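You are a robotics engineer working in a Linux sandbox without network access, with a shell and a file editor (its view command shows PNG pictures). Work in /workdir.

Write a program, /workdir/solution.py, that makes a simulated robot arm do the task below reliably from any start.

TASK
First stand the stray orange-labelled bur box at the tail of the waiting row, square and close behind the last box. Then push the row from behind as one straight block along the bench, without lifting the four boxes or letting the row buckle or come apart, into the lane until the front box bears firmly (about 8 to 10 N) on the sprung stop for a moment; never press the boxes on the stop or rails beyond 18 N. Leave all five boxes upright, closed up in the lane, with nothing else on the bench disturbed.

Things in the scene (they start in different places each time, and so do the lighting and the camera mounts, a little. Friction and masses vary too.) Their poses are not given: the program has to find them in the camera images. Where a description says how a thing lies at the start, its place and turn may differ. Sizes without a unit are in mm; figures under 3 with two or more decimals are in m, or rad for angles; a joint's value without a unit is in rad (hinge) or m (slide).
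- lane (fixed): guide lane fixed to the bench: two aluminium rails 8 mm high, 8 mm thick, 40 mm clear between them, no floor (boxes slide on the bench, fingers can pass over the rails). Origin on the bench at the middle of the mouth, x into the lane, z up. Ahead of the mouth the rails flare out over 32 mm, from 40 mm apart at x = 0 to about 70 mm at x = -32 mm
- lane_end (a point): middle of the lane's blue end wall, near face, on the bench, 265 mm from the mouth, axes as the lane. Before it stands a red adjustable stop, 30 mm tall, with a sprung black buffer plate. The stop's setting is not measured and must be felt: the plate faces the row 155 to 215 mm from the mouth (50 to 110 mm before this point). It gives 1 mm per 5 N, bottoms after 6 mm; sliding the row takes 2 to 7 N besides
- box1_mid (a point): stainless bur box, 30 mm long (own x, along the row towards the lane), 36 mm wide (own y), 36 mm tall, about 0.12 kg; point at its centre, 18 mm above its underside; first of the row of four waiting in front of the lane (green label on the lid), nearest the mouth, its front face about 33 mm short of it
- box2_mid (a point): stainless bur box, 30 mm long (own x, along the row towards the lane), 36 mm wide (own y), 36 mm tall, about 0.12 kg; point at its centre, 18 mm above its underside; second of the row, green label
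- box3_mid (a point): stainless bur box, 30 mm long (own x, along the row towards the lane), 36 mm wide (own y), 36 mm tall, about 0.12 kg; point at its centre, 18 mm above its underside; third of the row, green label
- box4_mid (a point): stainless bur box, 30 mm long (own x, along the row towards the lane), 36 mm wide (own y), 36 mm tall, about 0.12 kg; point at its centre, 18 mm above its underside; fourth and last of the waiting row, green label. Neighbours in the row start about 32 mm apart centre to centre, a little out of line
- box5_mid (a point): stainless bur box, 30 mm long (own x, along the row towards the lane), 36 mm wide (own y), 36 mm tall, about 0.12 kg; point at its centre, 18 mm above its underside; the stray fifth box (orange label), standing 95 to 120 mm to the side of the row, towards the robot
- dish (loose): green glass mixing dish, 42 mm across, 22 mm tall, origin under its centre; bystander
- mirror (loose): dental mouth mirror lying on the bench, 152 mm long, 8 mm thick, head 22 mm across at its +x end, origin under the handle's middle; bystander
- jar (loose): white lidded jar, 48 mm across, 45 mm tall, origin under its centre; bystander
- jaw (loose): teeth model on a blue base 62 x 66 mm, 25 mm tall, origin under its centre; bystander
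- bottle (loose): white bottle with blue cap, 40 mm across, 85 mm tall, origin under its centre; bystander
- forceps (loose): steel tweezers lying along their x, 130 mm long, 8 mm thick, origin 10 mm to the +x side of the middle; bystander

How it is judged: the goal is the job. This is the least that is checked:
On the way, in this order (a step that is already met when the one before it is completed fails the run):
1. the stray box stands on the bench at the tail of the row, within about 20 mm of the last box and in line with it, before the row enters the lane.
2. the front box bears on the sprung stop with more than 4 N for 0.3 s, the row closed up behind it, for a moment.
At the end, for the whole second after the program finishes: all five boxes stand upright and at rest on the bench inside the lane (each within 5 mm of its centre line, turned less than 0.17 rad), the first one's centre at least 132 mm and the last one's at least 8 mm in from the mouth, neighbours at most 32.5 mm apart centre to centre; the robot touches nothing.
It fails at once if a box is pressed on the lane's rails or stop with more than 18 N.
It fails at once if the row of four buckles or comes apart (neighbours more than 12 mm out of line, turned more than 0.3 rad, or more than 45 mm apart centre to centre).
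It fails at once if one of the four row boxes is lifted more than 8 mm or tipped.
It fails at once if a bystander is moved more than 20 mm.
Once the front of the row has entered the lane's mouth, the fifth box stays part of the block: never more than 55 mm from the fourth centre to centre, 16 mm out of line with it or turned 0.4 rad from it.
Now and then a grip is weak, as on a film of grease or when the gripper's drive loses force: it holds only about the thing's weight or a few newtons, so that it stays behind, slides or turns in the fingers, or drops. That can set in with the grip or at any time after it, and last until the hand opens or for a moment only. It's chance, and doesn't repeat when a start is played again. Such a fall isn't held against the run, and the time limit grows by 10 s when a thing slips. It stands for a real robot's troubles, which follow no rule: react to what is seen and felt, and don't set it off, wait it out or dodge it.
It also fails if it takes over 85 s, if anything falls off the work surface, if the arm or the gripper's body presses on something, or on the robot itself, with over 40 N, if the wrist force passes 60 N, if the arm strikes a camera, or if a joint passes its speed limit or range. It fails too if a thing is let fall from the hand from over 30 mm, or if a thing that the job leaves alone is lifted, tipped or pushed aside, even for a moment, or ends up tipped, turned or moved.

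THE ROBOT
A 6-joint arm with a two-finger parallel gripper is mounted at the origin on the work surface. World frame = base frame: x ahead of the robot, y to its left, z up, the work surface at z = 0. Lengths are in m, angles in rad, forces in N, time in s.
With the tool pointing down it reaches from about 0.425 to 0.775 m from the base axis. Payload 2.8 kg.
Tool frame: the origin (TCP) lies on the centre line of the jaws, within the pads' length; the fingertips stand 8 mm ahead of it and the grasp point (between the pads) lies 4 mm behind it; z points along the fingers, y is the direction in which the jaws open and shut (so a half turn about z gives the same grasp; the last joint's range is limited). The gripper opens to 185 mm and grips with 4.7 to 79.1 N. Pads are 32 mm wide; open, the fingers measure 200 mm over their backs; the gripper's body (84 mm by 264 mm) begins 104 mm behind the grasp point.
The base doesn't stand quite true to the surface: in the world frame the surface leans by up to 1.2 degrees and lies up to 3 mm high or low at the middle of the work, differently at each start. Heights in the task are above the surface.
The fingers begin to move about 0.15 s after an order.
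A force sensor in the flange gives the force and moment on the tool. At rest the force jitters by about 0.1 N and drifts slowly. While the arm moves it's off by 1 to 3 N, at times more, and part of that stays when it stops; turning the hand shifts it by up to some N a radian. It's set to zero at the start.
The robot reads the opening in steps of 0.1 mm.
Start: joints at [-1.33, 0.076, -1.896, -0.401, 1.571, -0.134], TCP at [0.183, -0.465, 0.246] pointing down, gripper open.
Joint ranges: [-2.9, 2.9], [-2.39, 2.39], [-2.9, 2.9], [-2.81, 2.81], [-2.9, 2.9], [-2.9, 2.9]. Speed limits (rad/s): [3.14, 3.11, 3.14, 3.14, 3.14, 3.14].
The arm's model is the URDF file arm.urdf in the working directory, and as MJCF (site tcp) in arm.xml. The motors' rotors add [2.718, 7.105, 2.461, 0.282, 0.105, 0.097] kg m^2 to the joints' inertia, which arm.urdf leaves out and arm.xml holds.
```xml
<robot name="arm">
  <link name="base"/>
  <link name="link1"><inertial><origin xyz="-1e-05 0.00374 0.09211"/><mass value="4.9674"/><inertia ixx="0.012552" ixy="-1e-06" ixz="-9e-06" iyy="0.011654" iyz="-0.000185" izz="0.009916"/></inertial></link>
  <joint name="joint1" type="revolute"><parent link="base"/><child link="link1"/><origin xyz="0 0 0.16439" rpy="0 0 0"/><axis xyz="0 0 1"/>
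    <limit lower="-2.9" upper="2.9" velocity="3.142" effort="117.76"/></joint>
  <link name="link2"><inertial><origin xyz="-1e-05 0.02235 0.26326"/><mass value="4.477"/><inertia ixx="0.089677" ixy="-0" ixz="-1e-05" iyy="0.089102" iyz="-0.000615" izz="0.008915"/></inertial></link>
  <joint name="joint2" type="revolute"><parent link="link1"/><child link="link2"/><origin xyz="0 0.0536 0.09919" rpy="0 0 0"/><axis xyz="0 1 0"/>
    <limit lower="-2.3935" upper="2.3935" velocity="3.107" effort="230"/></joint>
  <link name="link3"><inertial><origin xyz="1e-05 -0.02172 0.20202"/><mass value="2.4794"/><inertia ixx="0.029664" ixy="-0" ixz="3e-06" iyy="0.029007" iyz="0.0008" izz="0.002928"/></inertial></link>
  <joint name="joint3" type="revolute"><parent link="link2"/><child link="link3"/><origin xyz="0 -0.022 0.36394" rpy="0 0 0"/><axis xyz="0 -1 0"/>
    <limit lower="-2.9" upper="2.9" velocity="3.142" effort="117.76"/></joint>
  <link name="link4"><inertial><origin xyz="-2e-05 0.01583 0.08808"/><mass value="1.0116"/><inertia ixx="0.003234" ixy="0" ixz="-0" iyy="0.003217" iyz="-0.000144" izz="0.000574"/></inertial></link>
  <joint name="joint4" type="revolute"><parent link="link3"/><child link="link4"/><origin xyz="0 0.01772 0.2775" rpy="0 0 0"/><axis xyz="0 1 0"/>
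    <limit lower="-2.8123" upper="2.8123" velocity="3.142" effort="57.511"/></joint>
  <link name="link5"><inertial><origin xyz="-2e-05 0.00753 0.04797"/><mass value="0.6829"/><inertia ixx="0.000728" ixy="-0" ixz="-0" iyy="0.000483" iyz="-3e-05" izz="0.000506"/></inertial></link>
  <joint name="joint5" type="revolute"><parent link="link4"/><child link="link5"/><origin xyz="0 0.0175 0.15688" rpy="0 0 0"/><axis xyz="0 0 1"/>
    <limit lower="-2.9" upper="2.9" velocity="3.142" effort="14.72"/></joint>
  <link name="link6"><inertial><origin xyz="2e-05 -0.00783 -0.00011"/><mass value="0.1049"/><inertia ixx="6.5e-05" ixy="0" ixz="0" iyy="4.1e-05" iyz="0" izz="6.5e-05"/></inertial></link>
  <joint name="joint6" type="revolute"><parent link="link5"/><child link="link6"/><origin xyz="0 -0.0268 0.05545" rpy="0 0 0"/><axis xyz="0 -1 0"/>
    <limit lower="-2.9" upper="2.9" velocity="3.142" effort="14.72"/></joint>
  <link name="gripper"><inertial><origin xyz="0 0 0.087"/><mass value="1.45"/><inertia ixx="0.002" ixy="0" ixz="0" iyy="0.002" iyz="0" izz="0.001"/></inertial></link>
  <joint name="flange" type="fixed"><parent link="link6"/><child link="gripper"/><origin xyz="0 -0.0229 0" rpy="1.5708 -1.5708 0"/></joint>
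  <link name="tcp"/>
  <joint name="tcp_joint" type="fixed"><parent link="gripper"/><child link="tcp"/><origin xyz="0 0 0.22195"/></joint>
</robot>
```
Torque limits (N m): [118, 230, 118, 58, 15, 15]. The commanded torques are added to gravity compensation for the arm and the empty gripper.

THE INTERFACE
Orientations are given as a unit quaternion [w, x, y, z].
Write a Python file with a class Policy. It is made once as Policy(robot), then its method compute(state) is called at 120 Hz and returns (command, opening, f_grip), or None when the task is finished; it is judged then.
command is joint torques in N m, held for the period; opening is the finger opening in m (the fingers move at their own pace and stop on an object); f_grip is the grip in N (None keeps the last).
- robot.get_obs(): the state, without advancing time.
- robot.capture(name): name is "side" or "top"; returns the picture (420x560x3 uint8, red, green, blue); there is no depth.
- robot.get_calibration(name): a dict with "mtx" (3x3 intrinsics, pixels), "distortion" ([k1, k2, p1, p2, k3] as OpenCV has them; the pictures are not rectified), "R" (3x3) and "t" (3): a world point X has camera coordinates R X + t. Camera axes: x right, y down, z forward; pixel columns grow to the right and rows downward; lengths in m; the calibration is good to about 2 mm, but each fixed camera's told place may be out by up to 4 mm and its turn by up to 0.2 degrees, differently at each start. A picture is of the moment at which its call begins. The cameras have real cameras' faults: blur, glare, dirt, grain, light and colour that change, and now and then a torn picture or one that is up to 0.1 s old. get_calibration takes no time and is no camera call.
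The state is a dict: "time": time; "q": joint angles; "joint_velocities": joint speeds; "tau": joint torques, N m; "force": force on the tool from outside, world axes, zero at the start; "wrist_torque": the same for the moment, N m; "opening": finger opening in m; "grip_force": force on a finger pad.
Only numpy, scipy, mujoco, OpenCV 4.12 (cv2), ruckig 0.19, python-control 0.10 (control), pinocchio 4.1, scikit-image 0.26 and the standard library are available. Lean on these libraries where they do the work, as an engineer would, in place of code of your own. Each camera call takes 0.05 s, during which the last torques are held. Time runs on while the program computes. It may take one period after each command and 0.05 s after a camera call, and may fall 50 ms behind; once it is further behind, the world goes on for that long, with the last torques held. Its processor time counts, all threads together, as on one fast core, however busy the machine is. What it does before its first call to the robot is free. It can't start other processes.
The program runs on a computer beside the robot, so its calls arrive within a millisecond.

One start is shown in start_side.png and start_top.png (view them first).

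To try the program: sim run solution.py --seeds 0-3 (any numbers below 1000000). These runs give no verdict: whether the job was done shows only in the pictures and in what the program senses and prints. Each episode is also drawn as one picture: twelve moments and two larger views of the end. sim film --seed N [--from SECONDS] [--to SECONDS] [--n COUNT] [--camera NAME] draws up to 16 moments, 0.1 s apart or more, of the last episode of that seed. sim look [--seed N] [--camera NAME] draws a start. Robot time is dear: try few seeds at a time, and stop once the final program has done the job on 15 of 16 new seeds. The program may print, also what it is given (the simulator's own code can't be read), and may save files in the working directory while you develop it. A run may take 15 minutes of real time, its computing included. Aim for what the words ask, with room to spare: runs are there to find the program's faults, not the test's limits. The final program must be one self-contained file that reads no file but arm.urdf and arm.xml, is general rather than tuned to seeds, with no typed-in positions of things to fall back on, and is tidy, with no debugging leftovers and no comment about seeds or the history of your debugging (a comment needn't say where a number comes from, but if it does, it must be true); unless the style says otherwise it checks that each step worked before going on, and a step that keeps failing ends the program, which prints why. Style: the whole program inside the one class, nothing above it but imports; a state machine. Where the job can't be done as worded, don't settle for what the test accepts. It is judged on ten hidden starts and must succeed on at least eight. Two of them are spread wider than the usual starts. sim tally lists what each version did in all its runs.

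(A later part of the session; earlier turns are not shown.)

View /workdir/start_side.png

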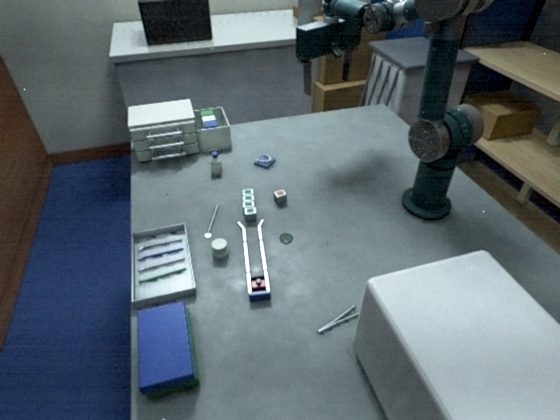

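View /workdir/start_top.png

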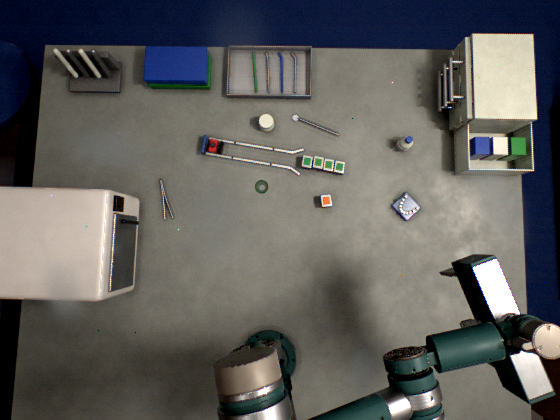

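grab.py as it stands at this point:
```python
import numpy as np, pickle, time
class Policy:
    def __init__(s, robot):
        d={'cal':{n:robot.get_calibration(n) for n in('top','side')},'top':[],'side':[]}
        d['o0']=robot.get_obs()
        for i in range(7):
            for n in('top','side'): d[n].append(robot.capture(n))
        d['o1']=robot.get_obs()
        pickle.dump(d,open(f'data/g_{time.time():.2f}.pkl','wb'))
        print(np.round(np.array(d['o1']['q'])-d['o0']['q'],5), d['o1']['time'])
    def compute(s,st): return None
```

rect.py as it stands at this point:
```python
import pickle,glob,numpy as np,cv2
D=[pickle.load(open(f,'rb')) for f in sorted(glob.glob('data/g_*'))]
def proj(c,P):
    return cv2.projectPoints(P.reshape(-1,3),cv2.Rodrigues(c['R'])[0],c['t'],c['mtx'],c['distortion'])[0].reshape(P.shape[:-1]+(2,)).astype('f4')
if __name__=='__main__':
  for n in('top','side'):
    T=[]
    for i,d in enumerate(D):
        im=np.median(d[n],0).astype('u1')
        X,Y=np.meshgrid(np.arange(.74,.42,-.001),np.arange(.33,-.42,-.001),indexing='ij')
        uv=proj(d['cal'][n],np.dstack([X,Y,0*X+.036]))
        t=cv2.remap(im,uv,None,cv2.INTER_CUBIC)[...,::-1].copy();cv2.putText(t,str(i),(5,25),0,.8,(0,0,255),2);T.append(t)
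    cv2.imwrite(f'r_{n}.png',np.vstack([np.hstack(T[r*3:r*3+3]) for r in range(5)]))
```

```bash
cd /workdir; for s in 105 115 118 123 126 134 137 144; do sim run grab.py --seeds $s >/dev/null; mv $(ls -t data/g_* | head -1) data/g_z$s.pkl; done
cat > vis.py <<'E'
import cv2
import numpy as np
from scipy import ndimage, optimize, special, stats
class V:
    LENGTH, WIDTH, HEIGHT = 0.030, 0.036, 0.036
    LABEL = np.array([0.020, 0.024])
    PITCH = 0.032
    ROW_TO_MOUTH = 0.096        # middle of the waiting row to the lane's mouth
    RAIL_HEIGHT = 0.008
    WALL = 0.270                # mouth to the middle of the end wall
#<
    @staticmethod
    def rot(angle):
        c, s = np.cos(angle), np.sin(angle)
        return np.array([[c, -s], [s, c]])

    @staticmethod
    def grid(xs, ys):
        return np.stack(np.meshgrid(xs, ys, indexing="ij"), axis=-1)

    def sample(self, image, xy, height):
        """The picture's values at world points xy, `height` above the bench."""
        z = xy @ self.bench[:2] + self.bench[2] + height
        ray = np.concatenate([xy, z[..., None]], axis=-1) @ self.camera["R"].T + self.camera["t"]
        pixel = (ray / ray[..., 2:]) @ self.camera["mtx"].T
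        return ndimage.map_coordinates(image, [pixel[..., 1], pixel[..., 0]], order=1, mode="nearest")

    def colour_maps(self, frames):
        """Merge frames, dropping outliers such as torn ones, into one map for each colour."""
        rgb = stats.trim_mean(np.array(frames, np.float32), 0.3, axis=0)
        rgb = cv2.undistort(rgb, self.camera["mtx"], self.camera["distortion"])
        tint = cv2.medianBlur(rgb.astype(np.uint8), 41) + 5.0
        r, g, b = np.moveaxis(rgb / tint, -1, 0)
        return {"green": g - (r + b) / 2, "orange": r - b, "blue": b - r, "grey": (r + 2 * g + b) / 4,
                "orange_not_red": np.minimum(r - b, 3 * (g - b))}

    @staticmethod
    def spots(image):
        """Response to label-sized spots."""
        return cv2.GaussianBlur(image, (0, 0), 1.7) - cv2.GaussianBlur(image, (0, 0), 4.0)

    def find_row(self, maps):
        """Centres of four evenly spaced green labels, searched for in front of the robot."""
        spots = self.spots(maps["green"])
        area = self.grid(np.arange(0.35, 0.80, 0.002), np.arange(-0.45, 0.45, 0.002))
        response = self.sample(spots, area, self.HEIGHT)
        is_peak = response == ndimage.maximum_filter(response, 9)
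        peaks = area[is_peak][np.argsort(-response[is_peak])[:30]]
        rows = np.array([np.linspace(a, b, 4) for a in peaks for b in peaks
                         if abs(np.linalg.norm(a - b) - 3 * self.PITCH) < 0.014])
        if not len(rows):
            raise LookupError("no row of four green labels in the picture")
        on = self.sample(spots, rows, self.HEIGHT).min(axis=1)
        between = self.sample(spots, (rows[:, 1:] + rows[:, :-1]) / 2, self.HEIGHT).mean(axis=1)
        row = rows[np.argmax(on - np.maximum(between, 0))]
        yaw = np.arctan2(*(row[0] - row[3])[::-1])
        return np.array([self.fit_label(maps["green"], xy, [yaw])[:2] for xy in row])

    def fit_label(self, image, guess, yaws):
        """Pose (x, y, yaw) of a lid's label, from fitting a blurred rectangle to it."""
        patch = self.grid(*[np.arange(-0.021, 0.0211, 0.0015)] * 2).reshape(-1, 2)
        patch = patch[np.linalg.norm(patch, axis=1) < 0.020]
        seen = self.sample(image, guess + patch, self.HEIGHT)
        seen = (seen - seen.mean()) / (seen.std() + 1e-9)

        def misfit(p):
            inside = self.LABEL / 2 - np.abs((patch - p[:2]) @ self.rot(p[2]))
            return p[3] * special.ndtr((inside + p[5]) / 0.0025).prod(axis=1) + p[4] - seen

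        fit = min((optimize.least_squares(misfit, [0, 0, yaw, 2, -1, 0], max_nfev=25,
                                          x_scale=[1e-3, 1e-3, 0.1, 1, 1, 1e-3]) for yaw in yaws),
                  key=lambda f: f.cost)
        self.dbg.append((np.mean(fit.fun ** 2), fit.x[5]*1e3)) #D
        if np.mean(fit.fun ** 2) > 0.6 or np.linalg.norm(fit.x[:2]) > 0.010:
            raise LookupError("a label is too unclear to measure")
        return np.r_[guess + fit.x[:2], fit.x[2]]

    def find_lane(self, maps, row):
        """Pose (x, y, yaw) of the lane: aimed from the row at the blue wall, then fitted to the rails."""
        middle = row.mean(axis=0)
        spread = np.arange(-0.2, 0.2, 0.004)
        yaws = np.arctan2(*(row[0] - row[3])[::-1]) + np.r_[spread, spread + np.pi]
        wall = self.grid(self.ROW_TO_MOUTH + self.WALL + np.arange(-0.016, 0.016, 0.002),
                         np.linspace(-0.028, 0.028, 15))
        walls = np.array([middle + wall @ self.rot(yaw).T for yaw in yaws])
        blue = self.sample(self.spots(maps["blue"]), walls, 0.025).mean(axis=2).max(axis=1)
        if blue.max() < 0.01:
            raise LookupError("the lane's blue end wall is not in line with the row")
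        yaw = yaws[np.argmax(blue)]
        mouth = middle + self.rot(yaw) @ [self.ROW_TO_MOUTH, 0]

        along = np.arange(-0.028, 0.150, 0.002)
        rail = np.c_[along, 0.024 + np.maximum(-along, 0) * 15 / 32]
        strips = np.r_[rail, rail * [1, -1]] + np.array([[[0, 0]], [[0, 0.007]], [[0, -0.007]]])
        grey = cv2.GaussianBlur(maps["grey"], (0, 0), 0.6)

        def moved(p):
            return np.r_[mouth + self.rot(yaw) @ p[:2], yaw + p[2]]

        def dullness(p):
            lane = moved(p)
            top, left, right = self.sample(grey, lane[:2] + strips @ self.rot(lane[2]).T, self.RAIL_HEIGHT)
            return np.mean(left + right - 2 * top)

        fit = optimize.minimize(dullness, np.zeros(3), method="Nelder-Mead",
                                bounds=[(-0.010, 0.010), (-0.008, 0.008), (-0.03, 0.03)],
                                options={"initial_simplex": np.eye(4, 3) * [0.003, 0.002, 0.01]})
        self.dbl=(blue.max(),fit.fun,*(fit.x*1e3)) #D
        return moved(fit.x)

    def find_stray(self, maps, last, lane_yaw):
        """Pose (x, y, yaw) of the orange box, searched for round the row's last box."""
        area = last + self.grid(np.arange(-0.12, 0.16, 0.002), np.arange(-0.18, 0.18, 0.002)) @ self.rot(lane_yaw).T
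        response = self.sample(self.spots(maps["orange_not_red"]), area, self.HEIGHT)
        guess = area.reshape(-1, 2)[np.argmax(response)]
        return self.fit_label(maps["orange"], guess, lane_yaw + np.array([-0.6, 0.0, 0.6]))
#>
E
cat > tv.py <<'E'
from rect import *; from vis import V; import time
np.set_printoptions(precision=2,suppress=True,linewidth=200)
def go(fr,cal):
    v=V();v.camera=cal;v.bench=np.zeros(3);v.dbg=[]
    m=v.colour_maps(fr);row=v.find_row(m);L=v.find_lane(m,row);row=row[np.argsort(-((row-L[:2])@v.rot(L[2]))[:,0])];s=v.find_stray(m,row[3],L[2])
    r=(row-L[:2])@v.rot(L[2])*1e3;sl=(s[:2]-L[:2])@v.rot(L[2])*1e3
    print(r.T.round(1).ravel(),sl.round(1),round(s[2]-L[2],2),np.array(v.dbl),np.array(v.dbg)[[0,3,4]].ravel())
    g=v.grid(np.arange(.29,-.29,-.001),np.arange(-.07,.17,.001)).transpose(1,0,2)@v.rot(L[2]).T+L[:2]
    im=np.median(fr,0);t=np.dstack([v.sample(im[...,c],g,.036) for c in(2,1,0)]).astype('u1')
    t[:,:322]=np.dstack([v.sample(im[...,c],g,.008) for c in(2,1,0)])[:,:322];t=t.copy()
    pl=lambda P,c=(0,0,255):cv2.polylines(t,[np.int32(np.c_[290-P[:,0],P[:,1]+70]*16)],True,c,1,cv2.LINE_AA,4)
    B=np.array([[1,1],[1,-1],[-1,-1],[-1,1]])
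    pl(sl+(B*[15,18])@v.rot(s[2]-L[2]).T);pl(B*[132.5,24]+[132.5,0])
    pl(B*[17,59]+[r[3,0]-36,29],(255,0,255))
    return t
T=[]
for d in D:
    t0=time.process_time();T.append(go(d['top'],d['cal']['top']))
print(time.process_time()-t0)
T.append(T[0]);cv2.imwrite('z1.png',np.vstack([np.hstack(T[r*3:r*3+3]) for r in range(8)]))
T=[]
for i in range(100,148):
    try:T.append(go([cv2.imread(f'data/look_{i}.png')[...,::-1]],D[0]['cal']['top'])[:,300:])
    except LookupError as e:print(i,e);T.append(T[0]*0)
cv2.imwrite('z2.png',np.vstack([np.hstack(T[r*8:r*8+8]) for r in range(6)]))
E
python tv.py
```

View /workdir/z1.png

View /workdir/z2.png

```text
[ -49.8  -82.7 -114.7 -147.2    0.    -0.3    1.7    1.3] [-54.  103.4] 0.3 [ 0.12 -0.58  2.61 -0.58  0.99] [ 0.02 -0.94  0.02 -0.68  0.03 -0.02]
[ -48.8  -81.2 -113.7 -146.3   -2.2    0.2   -0.9   -1.3] [-95.7 112.9] -0.14 [ 0.16 -0.68  1.49  0.78 -2.83] [ 0.03 -0.79  0.02 -0.85  0.02 -0.34]
[ -49.5  -82.  -115.5 -147.5    0.2    1.5    1.    -1.6] [-131.2  109.1] 0.11 [ 0.22 -0.76  2.64  0.27  5.61] [ 0.02 -0.94  0.03 -1.03  0.07 -0.48]
[ -48.7  -81.5 -113.5 -146.1    1.2    0.7   -1.6   -2.2] [-115.7  104.9] 0.42 [ 0.2  -0.75  1.42  0.56  0.84] [ 0.03 -0.63  0.03 -0.58  0.03 -0.44]
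[ -47.1  -79.5 -111.7 -144.2    0.3    1.     1.3   -3.4] [-54.1 107.8] -0.03 [ 0.21 -1.19 -0.39  0.38  1.64] [ 0.03 -1.03  0.04 -1.38  0.06 -0.68]
[ -49.7  -81.7 -114.6 -147.2   -0.8    0.5    2.1    1.2] [-117.6  112.4] 0.12 [ 0.19 -0.54  2.3  -0.38  3.86] [ 0.02 -0.86  0.02 -0.77  0.03  0.2 ]
[ -48.5  -81.4 -114.2 -146.3   -2.3   -0.7    0.6    1.2] [-127.   108.8] -0.37 [ 0.17 -0.9   1.61 -0.07 -3.63] [ 0.03 -0.63  0.03 -0.71  0.02 -0.18]
[ -46.6  -79.1 -112.1 -144.1   -1.1   -2.3    0.9   -0.6] [-125.7  103. ] -0.39 [ 0.23 -1.61 -0.51  0.15 -6.64] [ 0.03 -1.11  0.03 -1.21  0.04 -0.77]
[ -48.1  -81.3 -113.2 -145.8    1.    -1.3    2.1   -2.5] [-71.  113.5] 0.3 [ 0.14 -0.13  1.11 -0.24 -4.32] [ 0.04 -1.22  0.04 -1.25  0.11 -2.21]
[ -46.4  -79.2 -111.7 -144.5   -2.7   -1.3   -3.     1.1] [-119.9  106.3] -0.03 [ 0.12 -0.26 -0.56  0.96 -5.21] [ 0.03 -1.2   0.04 -1.92  0.07 -1.62]
[ -51.   -82.6 -115.4 -148.1    0.2    1.1    1.4   -2.6] [-65.4 102.2] 0.02 [ 0.23 -0.73  3.28  0.32  3.35] [ 0.02 -0.88  0.04 -0.81  0.04 -0.5 ]
[ -48.3  -80.3 -113.5 -145.2    1.5   -2.6    0.    -1. ] [-55.  114.2] -0.34 [ 0.16 -0.75  0.83 -0.12 -6.58] [ 0.03 -1.06  0.02 -1.3   0.05 -0.55]
[ -49.6  -81.8 -115.2 -148.2   -0.2   -2.1    1.     1.1] [-72.  114.1] 0.18 [ 0.14 -0.81  2.7   0.56  5.14] [ 0.04 -1.01  0.04 -0.9   0.04 -0.51]
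[ -48.7  -80.2 -112.7 -146.     1.1    1.4   -2.9    0.3] [-58.8 106.1] 0.2 [ 0.18 -0.96  0.87  0.41  3.81] [ 0.04 -2.03  0.06 -2.37  0.07 -1.33]
[ -48.3  -80.8 -113.1 -145.6    1.5    1.3   -0.4    3. ] [-59.9 107.8] 0.13 [ 0.2  -0.95  0.94 -1.03  3.38] [ 0.03 -0.94  0.03 -1.13  0.05 -0.87]
[ -48.3  -80.7 -113.4 -145.9    1.6   -0.3   -2.7   -0.8] [-86.  110.8] -0.08 [ 0.13 -0.21  1.06 -0.25 -8.26] [ 0.07 -2.27  0.07 -2.78  0.18 -2.38]
[ -48.6  -80.7 -114.2 -145.6    1.4   -1.4    0.1    2.7] [-104.3  113.4] 0.33 [ 0.12 -1.23  1.28 -1.   -3.17] [ 0.03 -0.95  0.04 -0.87  0.03 -0.66]
[ -49.7  -81.7 -114.8 -147.2    1.    -2.9   -0.2    1.8] [-63.9 107.3] 0.15 [ 0.15 -0.24  2.35  0.07  0.14] [ 0.02 -0.89  0.04 -0.56  0.1  -0.7 ]
[ -49.3  -81.9 -115.4 -147.8    2.3    0.2    1.3    1.8] [-127.1  106. ] -0.25 [ 0.14 -1.58  2.62 -1.13  3.04] [ 0.07 -0.74  0.06 -0.3   0.02 -0.56]
[ -49.1  -81.6 -114.  -146.6    2.5    2.1   -2.    -0.4] [-53.7 113.3] -0.17 [ 0.15 -0.37  1.82 -0.74 -1.7 ] [ 0.08 -3.1   0.13 -2.66  0.15 -2.64]
[ -48.   -80.4 -113.1 -145.     0.7    0.2    1.1   -3. ] [-131.9  104.7] -0.16 [ 0.17 -0.82  0.64  0.43  1.89] [ 0.04 -0.7   0.05 -0.96  0.05 -0.67]
[ -49.2  -81.4 -114.  -146.8    1.     2.7   -1.4    3.2] [-60.5 106.2] -0.21 [ 0.17 -1.13  1.85 -1.11  2.74] [ 0.03 -1.01  0.04 -0.89  0.06 -0.4 ]
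[ -50.1  -82.2 -115.3 -147.7    2.3   -2.5    2.     1.1] [-101.9   98.9] 0.11 [ 0.1  -1.56  2.81  0.04  7.71] [ 0.06 -0.62  0.04 -0.82  0.02 -0.7 ]
0.22763672800000023
[ -50.8  -83.7 -116.  -148.6    1.1    2.6    0.3    1.9] [-54.9 104.6] 0.26 [ 0.23 -0.97  3.76 -1.03  4.31] [ 0.03 -0.58  0.03 -0.83  0.06 -0.51]
[ -48.6  -82.3 -116.1 -148.8    2.6    2.2    2.7    1.4] [-108.6  101.4] 0.27 [ 0.2  -0.49  2.94 -1.79  4.37] [ 0.03 -0.49  0.03 -0.82  0.04 -0.12]
[ -47.8  -80.2 -112.  -144.1    1.7   -2.9    1.8    0.1] [-126.2  106.5] 0.17 [ 0.22 -1.45  0.04 -0.24 -0.48] [ 0.03 -1.11  0.03 -1.45  0.08 -1.01]
[ -51.5  -84.  -116.9 -150.6   -1.3    0.1   -0.6    3.2] [-140.8  114.7] -0.21 [ 0.19 -0.35  4.74 -0.17  1.68] [ 0.04 -0.98  0.04 -1.3   0.06 -0.75]
[ -49.6  -82.6 -115.8 -149.1    1.3   -2.5   -1.9    1.9] [-119.7  111.2] 0.41 [ 0.2  -1.02  3.27  0.09 -2.35] [ 0.03 -0.51  0.04 -0.69  0.04 -0.59]
[ -50.1  -83.2 -116.2 -149.1    1.7    0.    -2.7   -1.4] [-89.1 112.1] -0.05 [  0.12  -0.06   3.64  -0.47 -10.66] [ 0.07 -2.63  0.08 -3.26  0.24 -2.95]
[ -48.8  -81.3 -113.5 -145.7   -1.7    0.2   -1.8   -0.6] [-116.8  104. ] -0.31 [ 0.16 -0.8   1.34  0.5  -5.  ] [ 0.02 -1.02  0.02 -1.01  0.05 -0.99]
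[ -48.5  -80.8 -113.6 -145.6   -0.1   -1.1    2.3   -1.1] [-56.6 106.1] 0.16 [ 0.15 -1.31  1.13  0.9   9.66] [ 0.06 -0.9   0.05 -0.97  0.06 -0.81]
[ -50.8  -83.3 -117.2 -149.7   -0.3    0.1    2.9    0.6] [-89.2 100.5] -0.12 [ 0.14 -1.21  4.26 -0.73  0.92] [ 0.06 -1.02  0.07 -0.97  0.09 -0.65]
[ -49.2  -81.2 -115.  -147.2   -2.4    3.2    1.8   -0.4] [-132.4  108.4] 0.33 [ 0.16 -0.52  2.16 -0.56 -0.14] [ 0.06 -1.14  0.05 -1.28  0.06 -1.04]
[ -49.2  -82.2 -115.3 -147.7   -2.5    0.3    0.2    1.3] [-65.3 107.2] -0.15 [ 0.18 -0.86  2.59  0.14 -0.56] [ 0.03 -0.64  0.04 -0.99  0.08 -0.29]
[ -38.6  -70.  -102.  -134.3  -10.1   -5.5   -2.8   -3.3] [ -97.8 -116.4] 0.24 [  0.28  -0.03 -10.     8.    30.  ] [ 0.03 -1.04  0.03 -1.2   0.03 -0.74]
[ -50.9  -83.5 -117.  -148.9    2.    -2.3    3.1    2.9] [-114.9  102.8] -0.25 [ 0.16 -1.21  4.06 -1.36  0.69] [ 0.03 -0.57  0.04 -0.74  0.03 -0.48]
[ -46.1  -78.6 -111.9 -143.4   -1.3   -1.6   -2.3   -2.4] [-121.3  112.5] -0.23 [ 0.19 -1.08 -0.99  2.03  1.09] [ 0.03 -1.2   0.03 -1.33  0.06 -0.52]
[ -51.1  -85.  -118.2 -151.3    0.1   -1.6   -0.4    3.4] [-67.4 108.6] -0.19 [ 0.22 -0.7   5.38 -0.22  1.34] [ 0.03 -0.47  0.02 -0.82  0.04 -0.69]
[ -50.9  -84.1 -118.  -149.9    1.6   -1.2    0.2    3. ] [-107.9  116.3] 0.36 [ 0.13 -1.16  4.73 -1.12 -2.11] [ 0.05 -1.01  0.06 -0.52  0.03 -0.5 ]
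[ -51.4  -84.6 -117.4 -150.7   -0.7   -0.5   -2.4    1. ] [-84.9 103.9] -0.28 [ 0.12 -0.25  5.01  0.36 -2.72] [ 0.03 -0.56  0.03 -0.96  0.11 -1.6 ]
[ -47.8  -80.2 -112.8 -146.     1.4    2.8    2.6    0.3] [-128.7  111.3] -0.32 [ 0.21 -0.82  0.71 -1.37  4.29] [ 0.06 -1.55  0.07 -1.75  0.08 -0.8 ]
[ -49.8  -82.4 -115.7 -148.2    1.2   -2.7    0.1    2. ] [-63.9 108.5] 0.13 [ 0.15 -0.14  3.02 -0.15  0.09] [ 0.03 -0.68  0.04 -0.35  0.09 -0.98]
[ -51.5  -84.  -117.4 -151.1   -0.3   -2.7    0.2   -2.2] [-136.6  111.6] 0.27 [ 0.19 -0.49  4.99  0.97 -2.94] [ 0.03 -1.1   0.05 -1.74  0.1  -1.59]
[ -48.4  -80.1 -113.1 -145.5    0.1   -3.1    0.9   -1.9] [-124.   104.7] 0.26 [ 0.18 -0.86  0.79  1.34  3.75] [ 0.08 -0.97  0.06 -1.06  0.05 -0.83]
[ -50.   -83.  -115.5 -148.3   -0.2    1.7    1.6    0.2] [-113.9  111.8] 0.01 [ 0.23 -2.11  3.18 -0.77  0.71] [ 0.02 -0.88  0.03 -0.75  0.03 -0.65]
[ -48.3  -79.8 -113.  -144.8    1.7   -3.     1.8   -2.7] [-88.2 102.7] -0.15 [ 0.12 -1.68  0.49  0.34 -2.24] [ 0.03 -0.96  0.03 -0.93  0.03 -0.73]
[ -49.3  -81.2 -114.8 -146.9    2.8    0.2    2.1    2.8] [-126.2  105.7] -0.26 [ 0.14 -1.47  2.07 -1.61  3.7 ] [ 0.1  -1.26  0.14 -0.65  0.03 -0.59]
[ -48.   -81.7 -114.8 -147.2   -1.6   -0.9    1.6   -2.5] [-117.9  106.3] 1.45 [ 0.24 -0.92  1.91  0.4  -4.69] [ 0.02 -0.76  0.04 -1.    0.06 -0.61]
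[ -50.9  -84.4 -116.6 -150.     1.7    0.6   -1.3    0.8] [-136.2   99.1] -0.04 [ 0.13 -0.54  4.46 -0.23  2.26] [ 0.03 -0.99  0.04 -1.25  0.05 -0.57]
[ -49.6  -81.8 -114.1 -146.4    3.2    2.8   -1.3    0.3] [-54.6 113.8] -0.17 [ 0.15 -0.41  1.96 -1.08  1.91] [ 0.08 -3.    0.11 -2.65  0.15 -2.68]
[ -48.7  -81.5 -113.9 -145.8    3.9    3.6    2.9   -0.3] [-87.3 112.5] 0.36 [ 0.15 -1.21  1.48 -2.05  5.06] [ 0.06 -1.26  0.06 -1.09  0.03 -0.83]
[ -48.6  -81.  -113.1 -146.     3.8    4.    -1.2   -0.5] [-53.7 107.7] -0.18 [ 0.18 -1.04  1.19 -1.13  4.19] [ 0.04 -1.21  0.02 -1.03  0.05 -0.81]
[ -46.3  -79.1 -111.8 -144.2    2.2   -2.1    2.2   -2.3] [-86.8 113.2] 0.27 [ 0.22 -0.57 -0.67 -0.17 -1.61] [ 0.02 -0.76  0.02 -0.85  0.02 -0.65]
[ -48.1  -80.5 -112.7 -144.5   -3.4   -1.1    1.9    1. ] [-101.2  106.1] -0.02 [ 0.15 -0.53  0.47  0.21 -2.12] [ 0.04 -1.04  0.02 -0.91  0.07 -0.54]
[ -45.1  -77.7 -111.  -143.8    1.4    0.9   -0.4   -1.5] [-135.9  108.2] 0.27 [ 0.18 -0.5  -1.62 -0.28 -1.69] [ 0.03 -0.97  0.03 -1.12  0.03 -0.71]
[ -36.9  -70.4 -102.2 -135.3    7.1    7.2    3.2    3.8] [-92.1 -96.8] 0.28 [  0.11  -0.01 -10.    -7.91 -30.  ] [ 0.04 -0.74  0.04 -1.04  0.09 -1.08]
[ -48.1  -79.8 -112.2 -144.7    1.1    0.6   -2.5   -3.3] [-72.8 100.6] 0.12 [ 0.23 -0.34  0.19  0.89 -1.55] [ 0.03 -1.09  0.03 -1.02  0.04 -1.05]
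[ -49.4  -81.4 -115.5 -146.6    1.5    1.4    2.5   -2.6] [-133.6  105.7] -0.15 [ 0.15 -0.79  2.23 -0.47  2.16] [ 0.06 -0.58  0.1  -0.67  0.07 -0.44]
[ -49.2  -81.2 -113.4 -146.3    1.8   -0.4   -2.1   -1.9] [-113.4  101. ] 0.19 [ 0.2  -0.81  1.54  0.51 -1.45] [ 0.02 -0.73  0.02 -0.82  0.03 -0.69]
[ -50.8  -83.4 -117.  -149.9    3.2    0.3    1.3    1.8] [-57.6 101.7] 0.07 [ 0.21 -0.77  4.31 -1.04  5.85] [ 0.02 -0.8   0.03 -0.73  0.06 -0.4 ]
[ -48.6  -80.5 -112.7 -145.2    1.3    2.9   -1.1    3.5] [-59.8 105.7] -0.21 [ 0.17 -1.11  0.74 -1.34  3.4 ] [ 0.03 -1.06  0.04 -0.96  0.06 -0.5 ]
[ -48.5  -80.7 -113.3 -145.5    1.1   -0.9    0.2    1.9] [-54.6  98.9] -0.41 [ 0.17 -0.56  1.   -0.88 -3.05] [ 0.03 -0.97  0.03 -0.66  0.05 -0.92]
[ -49.8  -81.1 -113.8 -145.7    2.2   -1.9   -1.3   -2.1] [-71.5 102.8] 0.02 [ 0.15 -1.07  1.6   0.32 -4.52] [ 0.03 -0.77  0.03 -0.84  0.03 -0.41]
[ -52.1  -84.9 -118.9 -152.1    0.2   -2.5    0.3   -2.3] [-101.2  115.2] 0.24 [ 0.23 -0.46  5.98  0.55 -4.96] [ 0.04 -1.7   0.03 -1.89  0.11 -1.09]
[ -50.6  -83.5 -116.5 -150.2   -1.5    0.7    0.1    2.4] [-58.3 102.3] 0.21 [ 0.18 -0.63  4.21 -0.15  3.08] [ 0.03 -0.85  0.02 -0.78  0.05 -0.46]
[ -51.3  -84.9 -118.2 -152.1   -1.3    0.7    1.8   -1.7] [-70.4 101.6] 0.33 [ 0.24 -0.81  5.61  0.17  0.34] [ 0.02 -0.43  0.03 -0.62  0.03 -0.48]
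[ -51.1  -84.9 -117.6 -151.4   -0.4   -0.7    1.8   -0.2] [-102.6  114.2] -0.36 [ 0.21 -0.86  5.22  0.09  2.04] [ 0.03 -1.15  0.03 -0.72  0.07 -0.64]
[ -50.6  -83.  -116.  -148.4    2.3   -2.2    2.     1.1] [-103.1   99.5] 0.11 [ 0.1  -1.65  3.5   0.38 11.86] [ 0.05 -0.63  0.07 -0.55  0.03 -0.72]
[ -51.2  -84.1 -117.3 -150.8   -3.    -2.6   -4.3   -0. ] [-81.5  99.9] 0.3 [ 0.24 -1.4   4.85  2.72  2.19] [ 0.03 -0.82  0.05 -0.74  0.07 -0.56]
[ -50.9  -83.6 -116.3 -148.5   -3.2    1.8    0.9   -1.9] [-102.4   99. ] 0.17 [ 0.15 -0.67  3.83 -0.09 -6.7 ] [ 0.03 -1.06  0.03 -0.87  0.04 -0.57]
[ -48.9  -81.7 -114.2 -145.5   -2.7    0.3   -2.6   -2.9] [-107.9   99.5] -0.16 [ 0.21 -1.38  1.58  1.37 -6.24] [ 0.02 -0.93  0.02 -1.2   0.04 -0.6 ]
```

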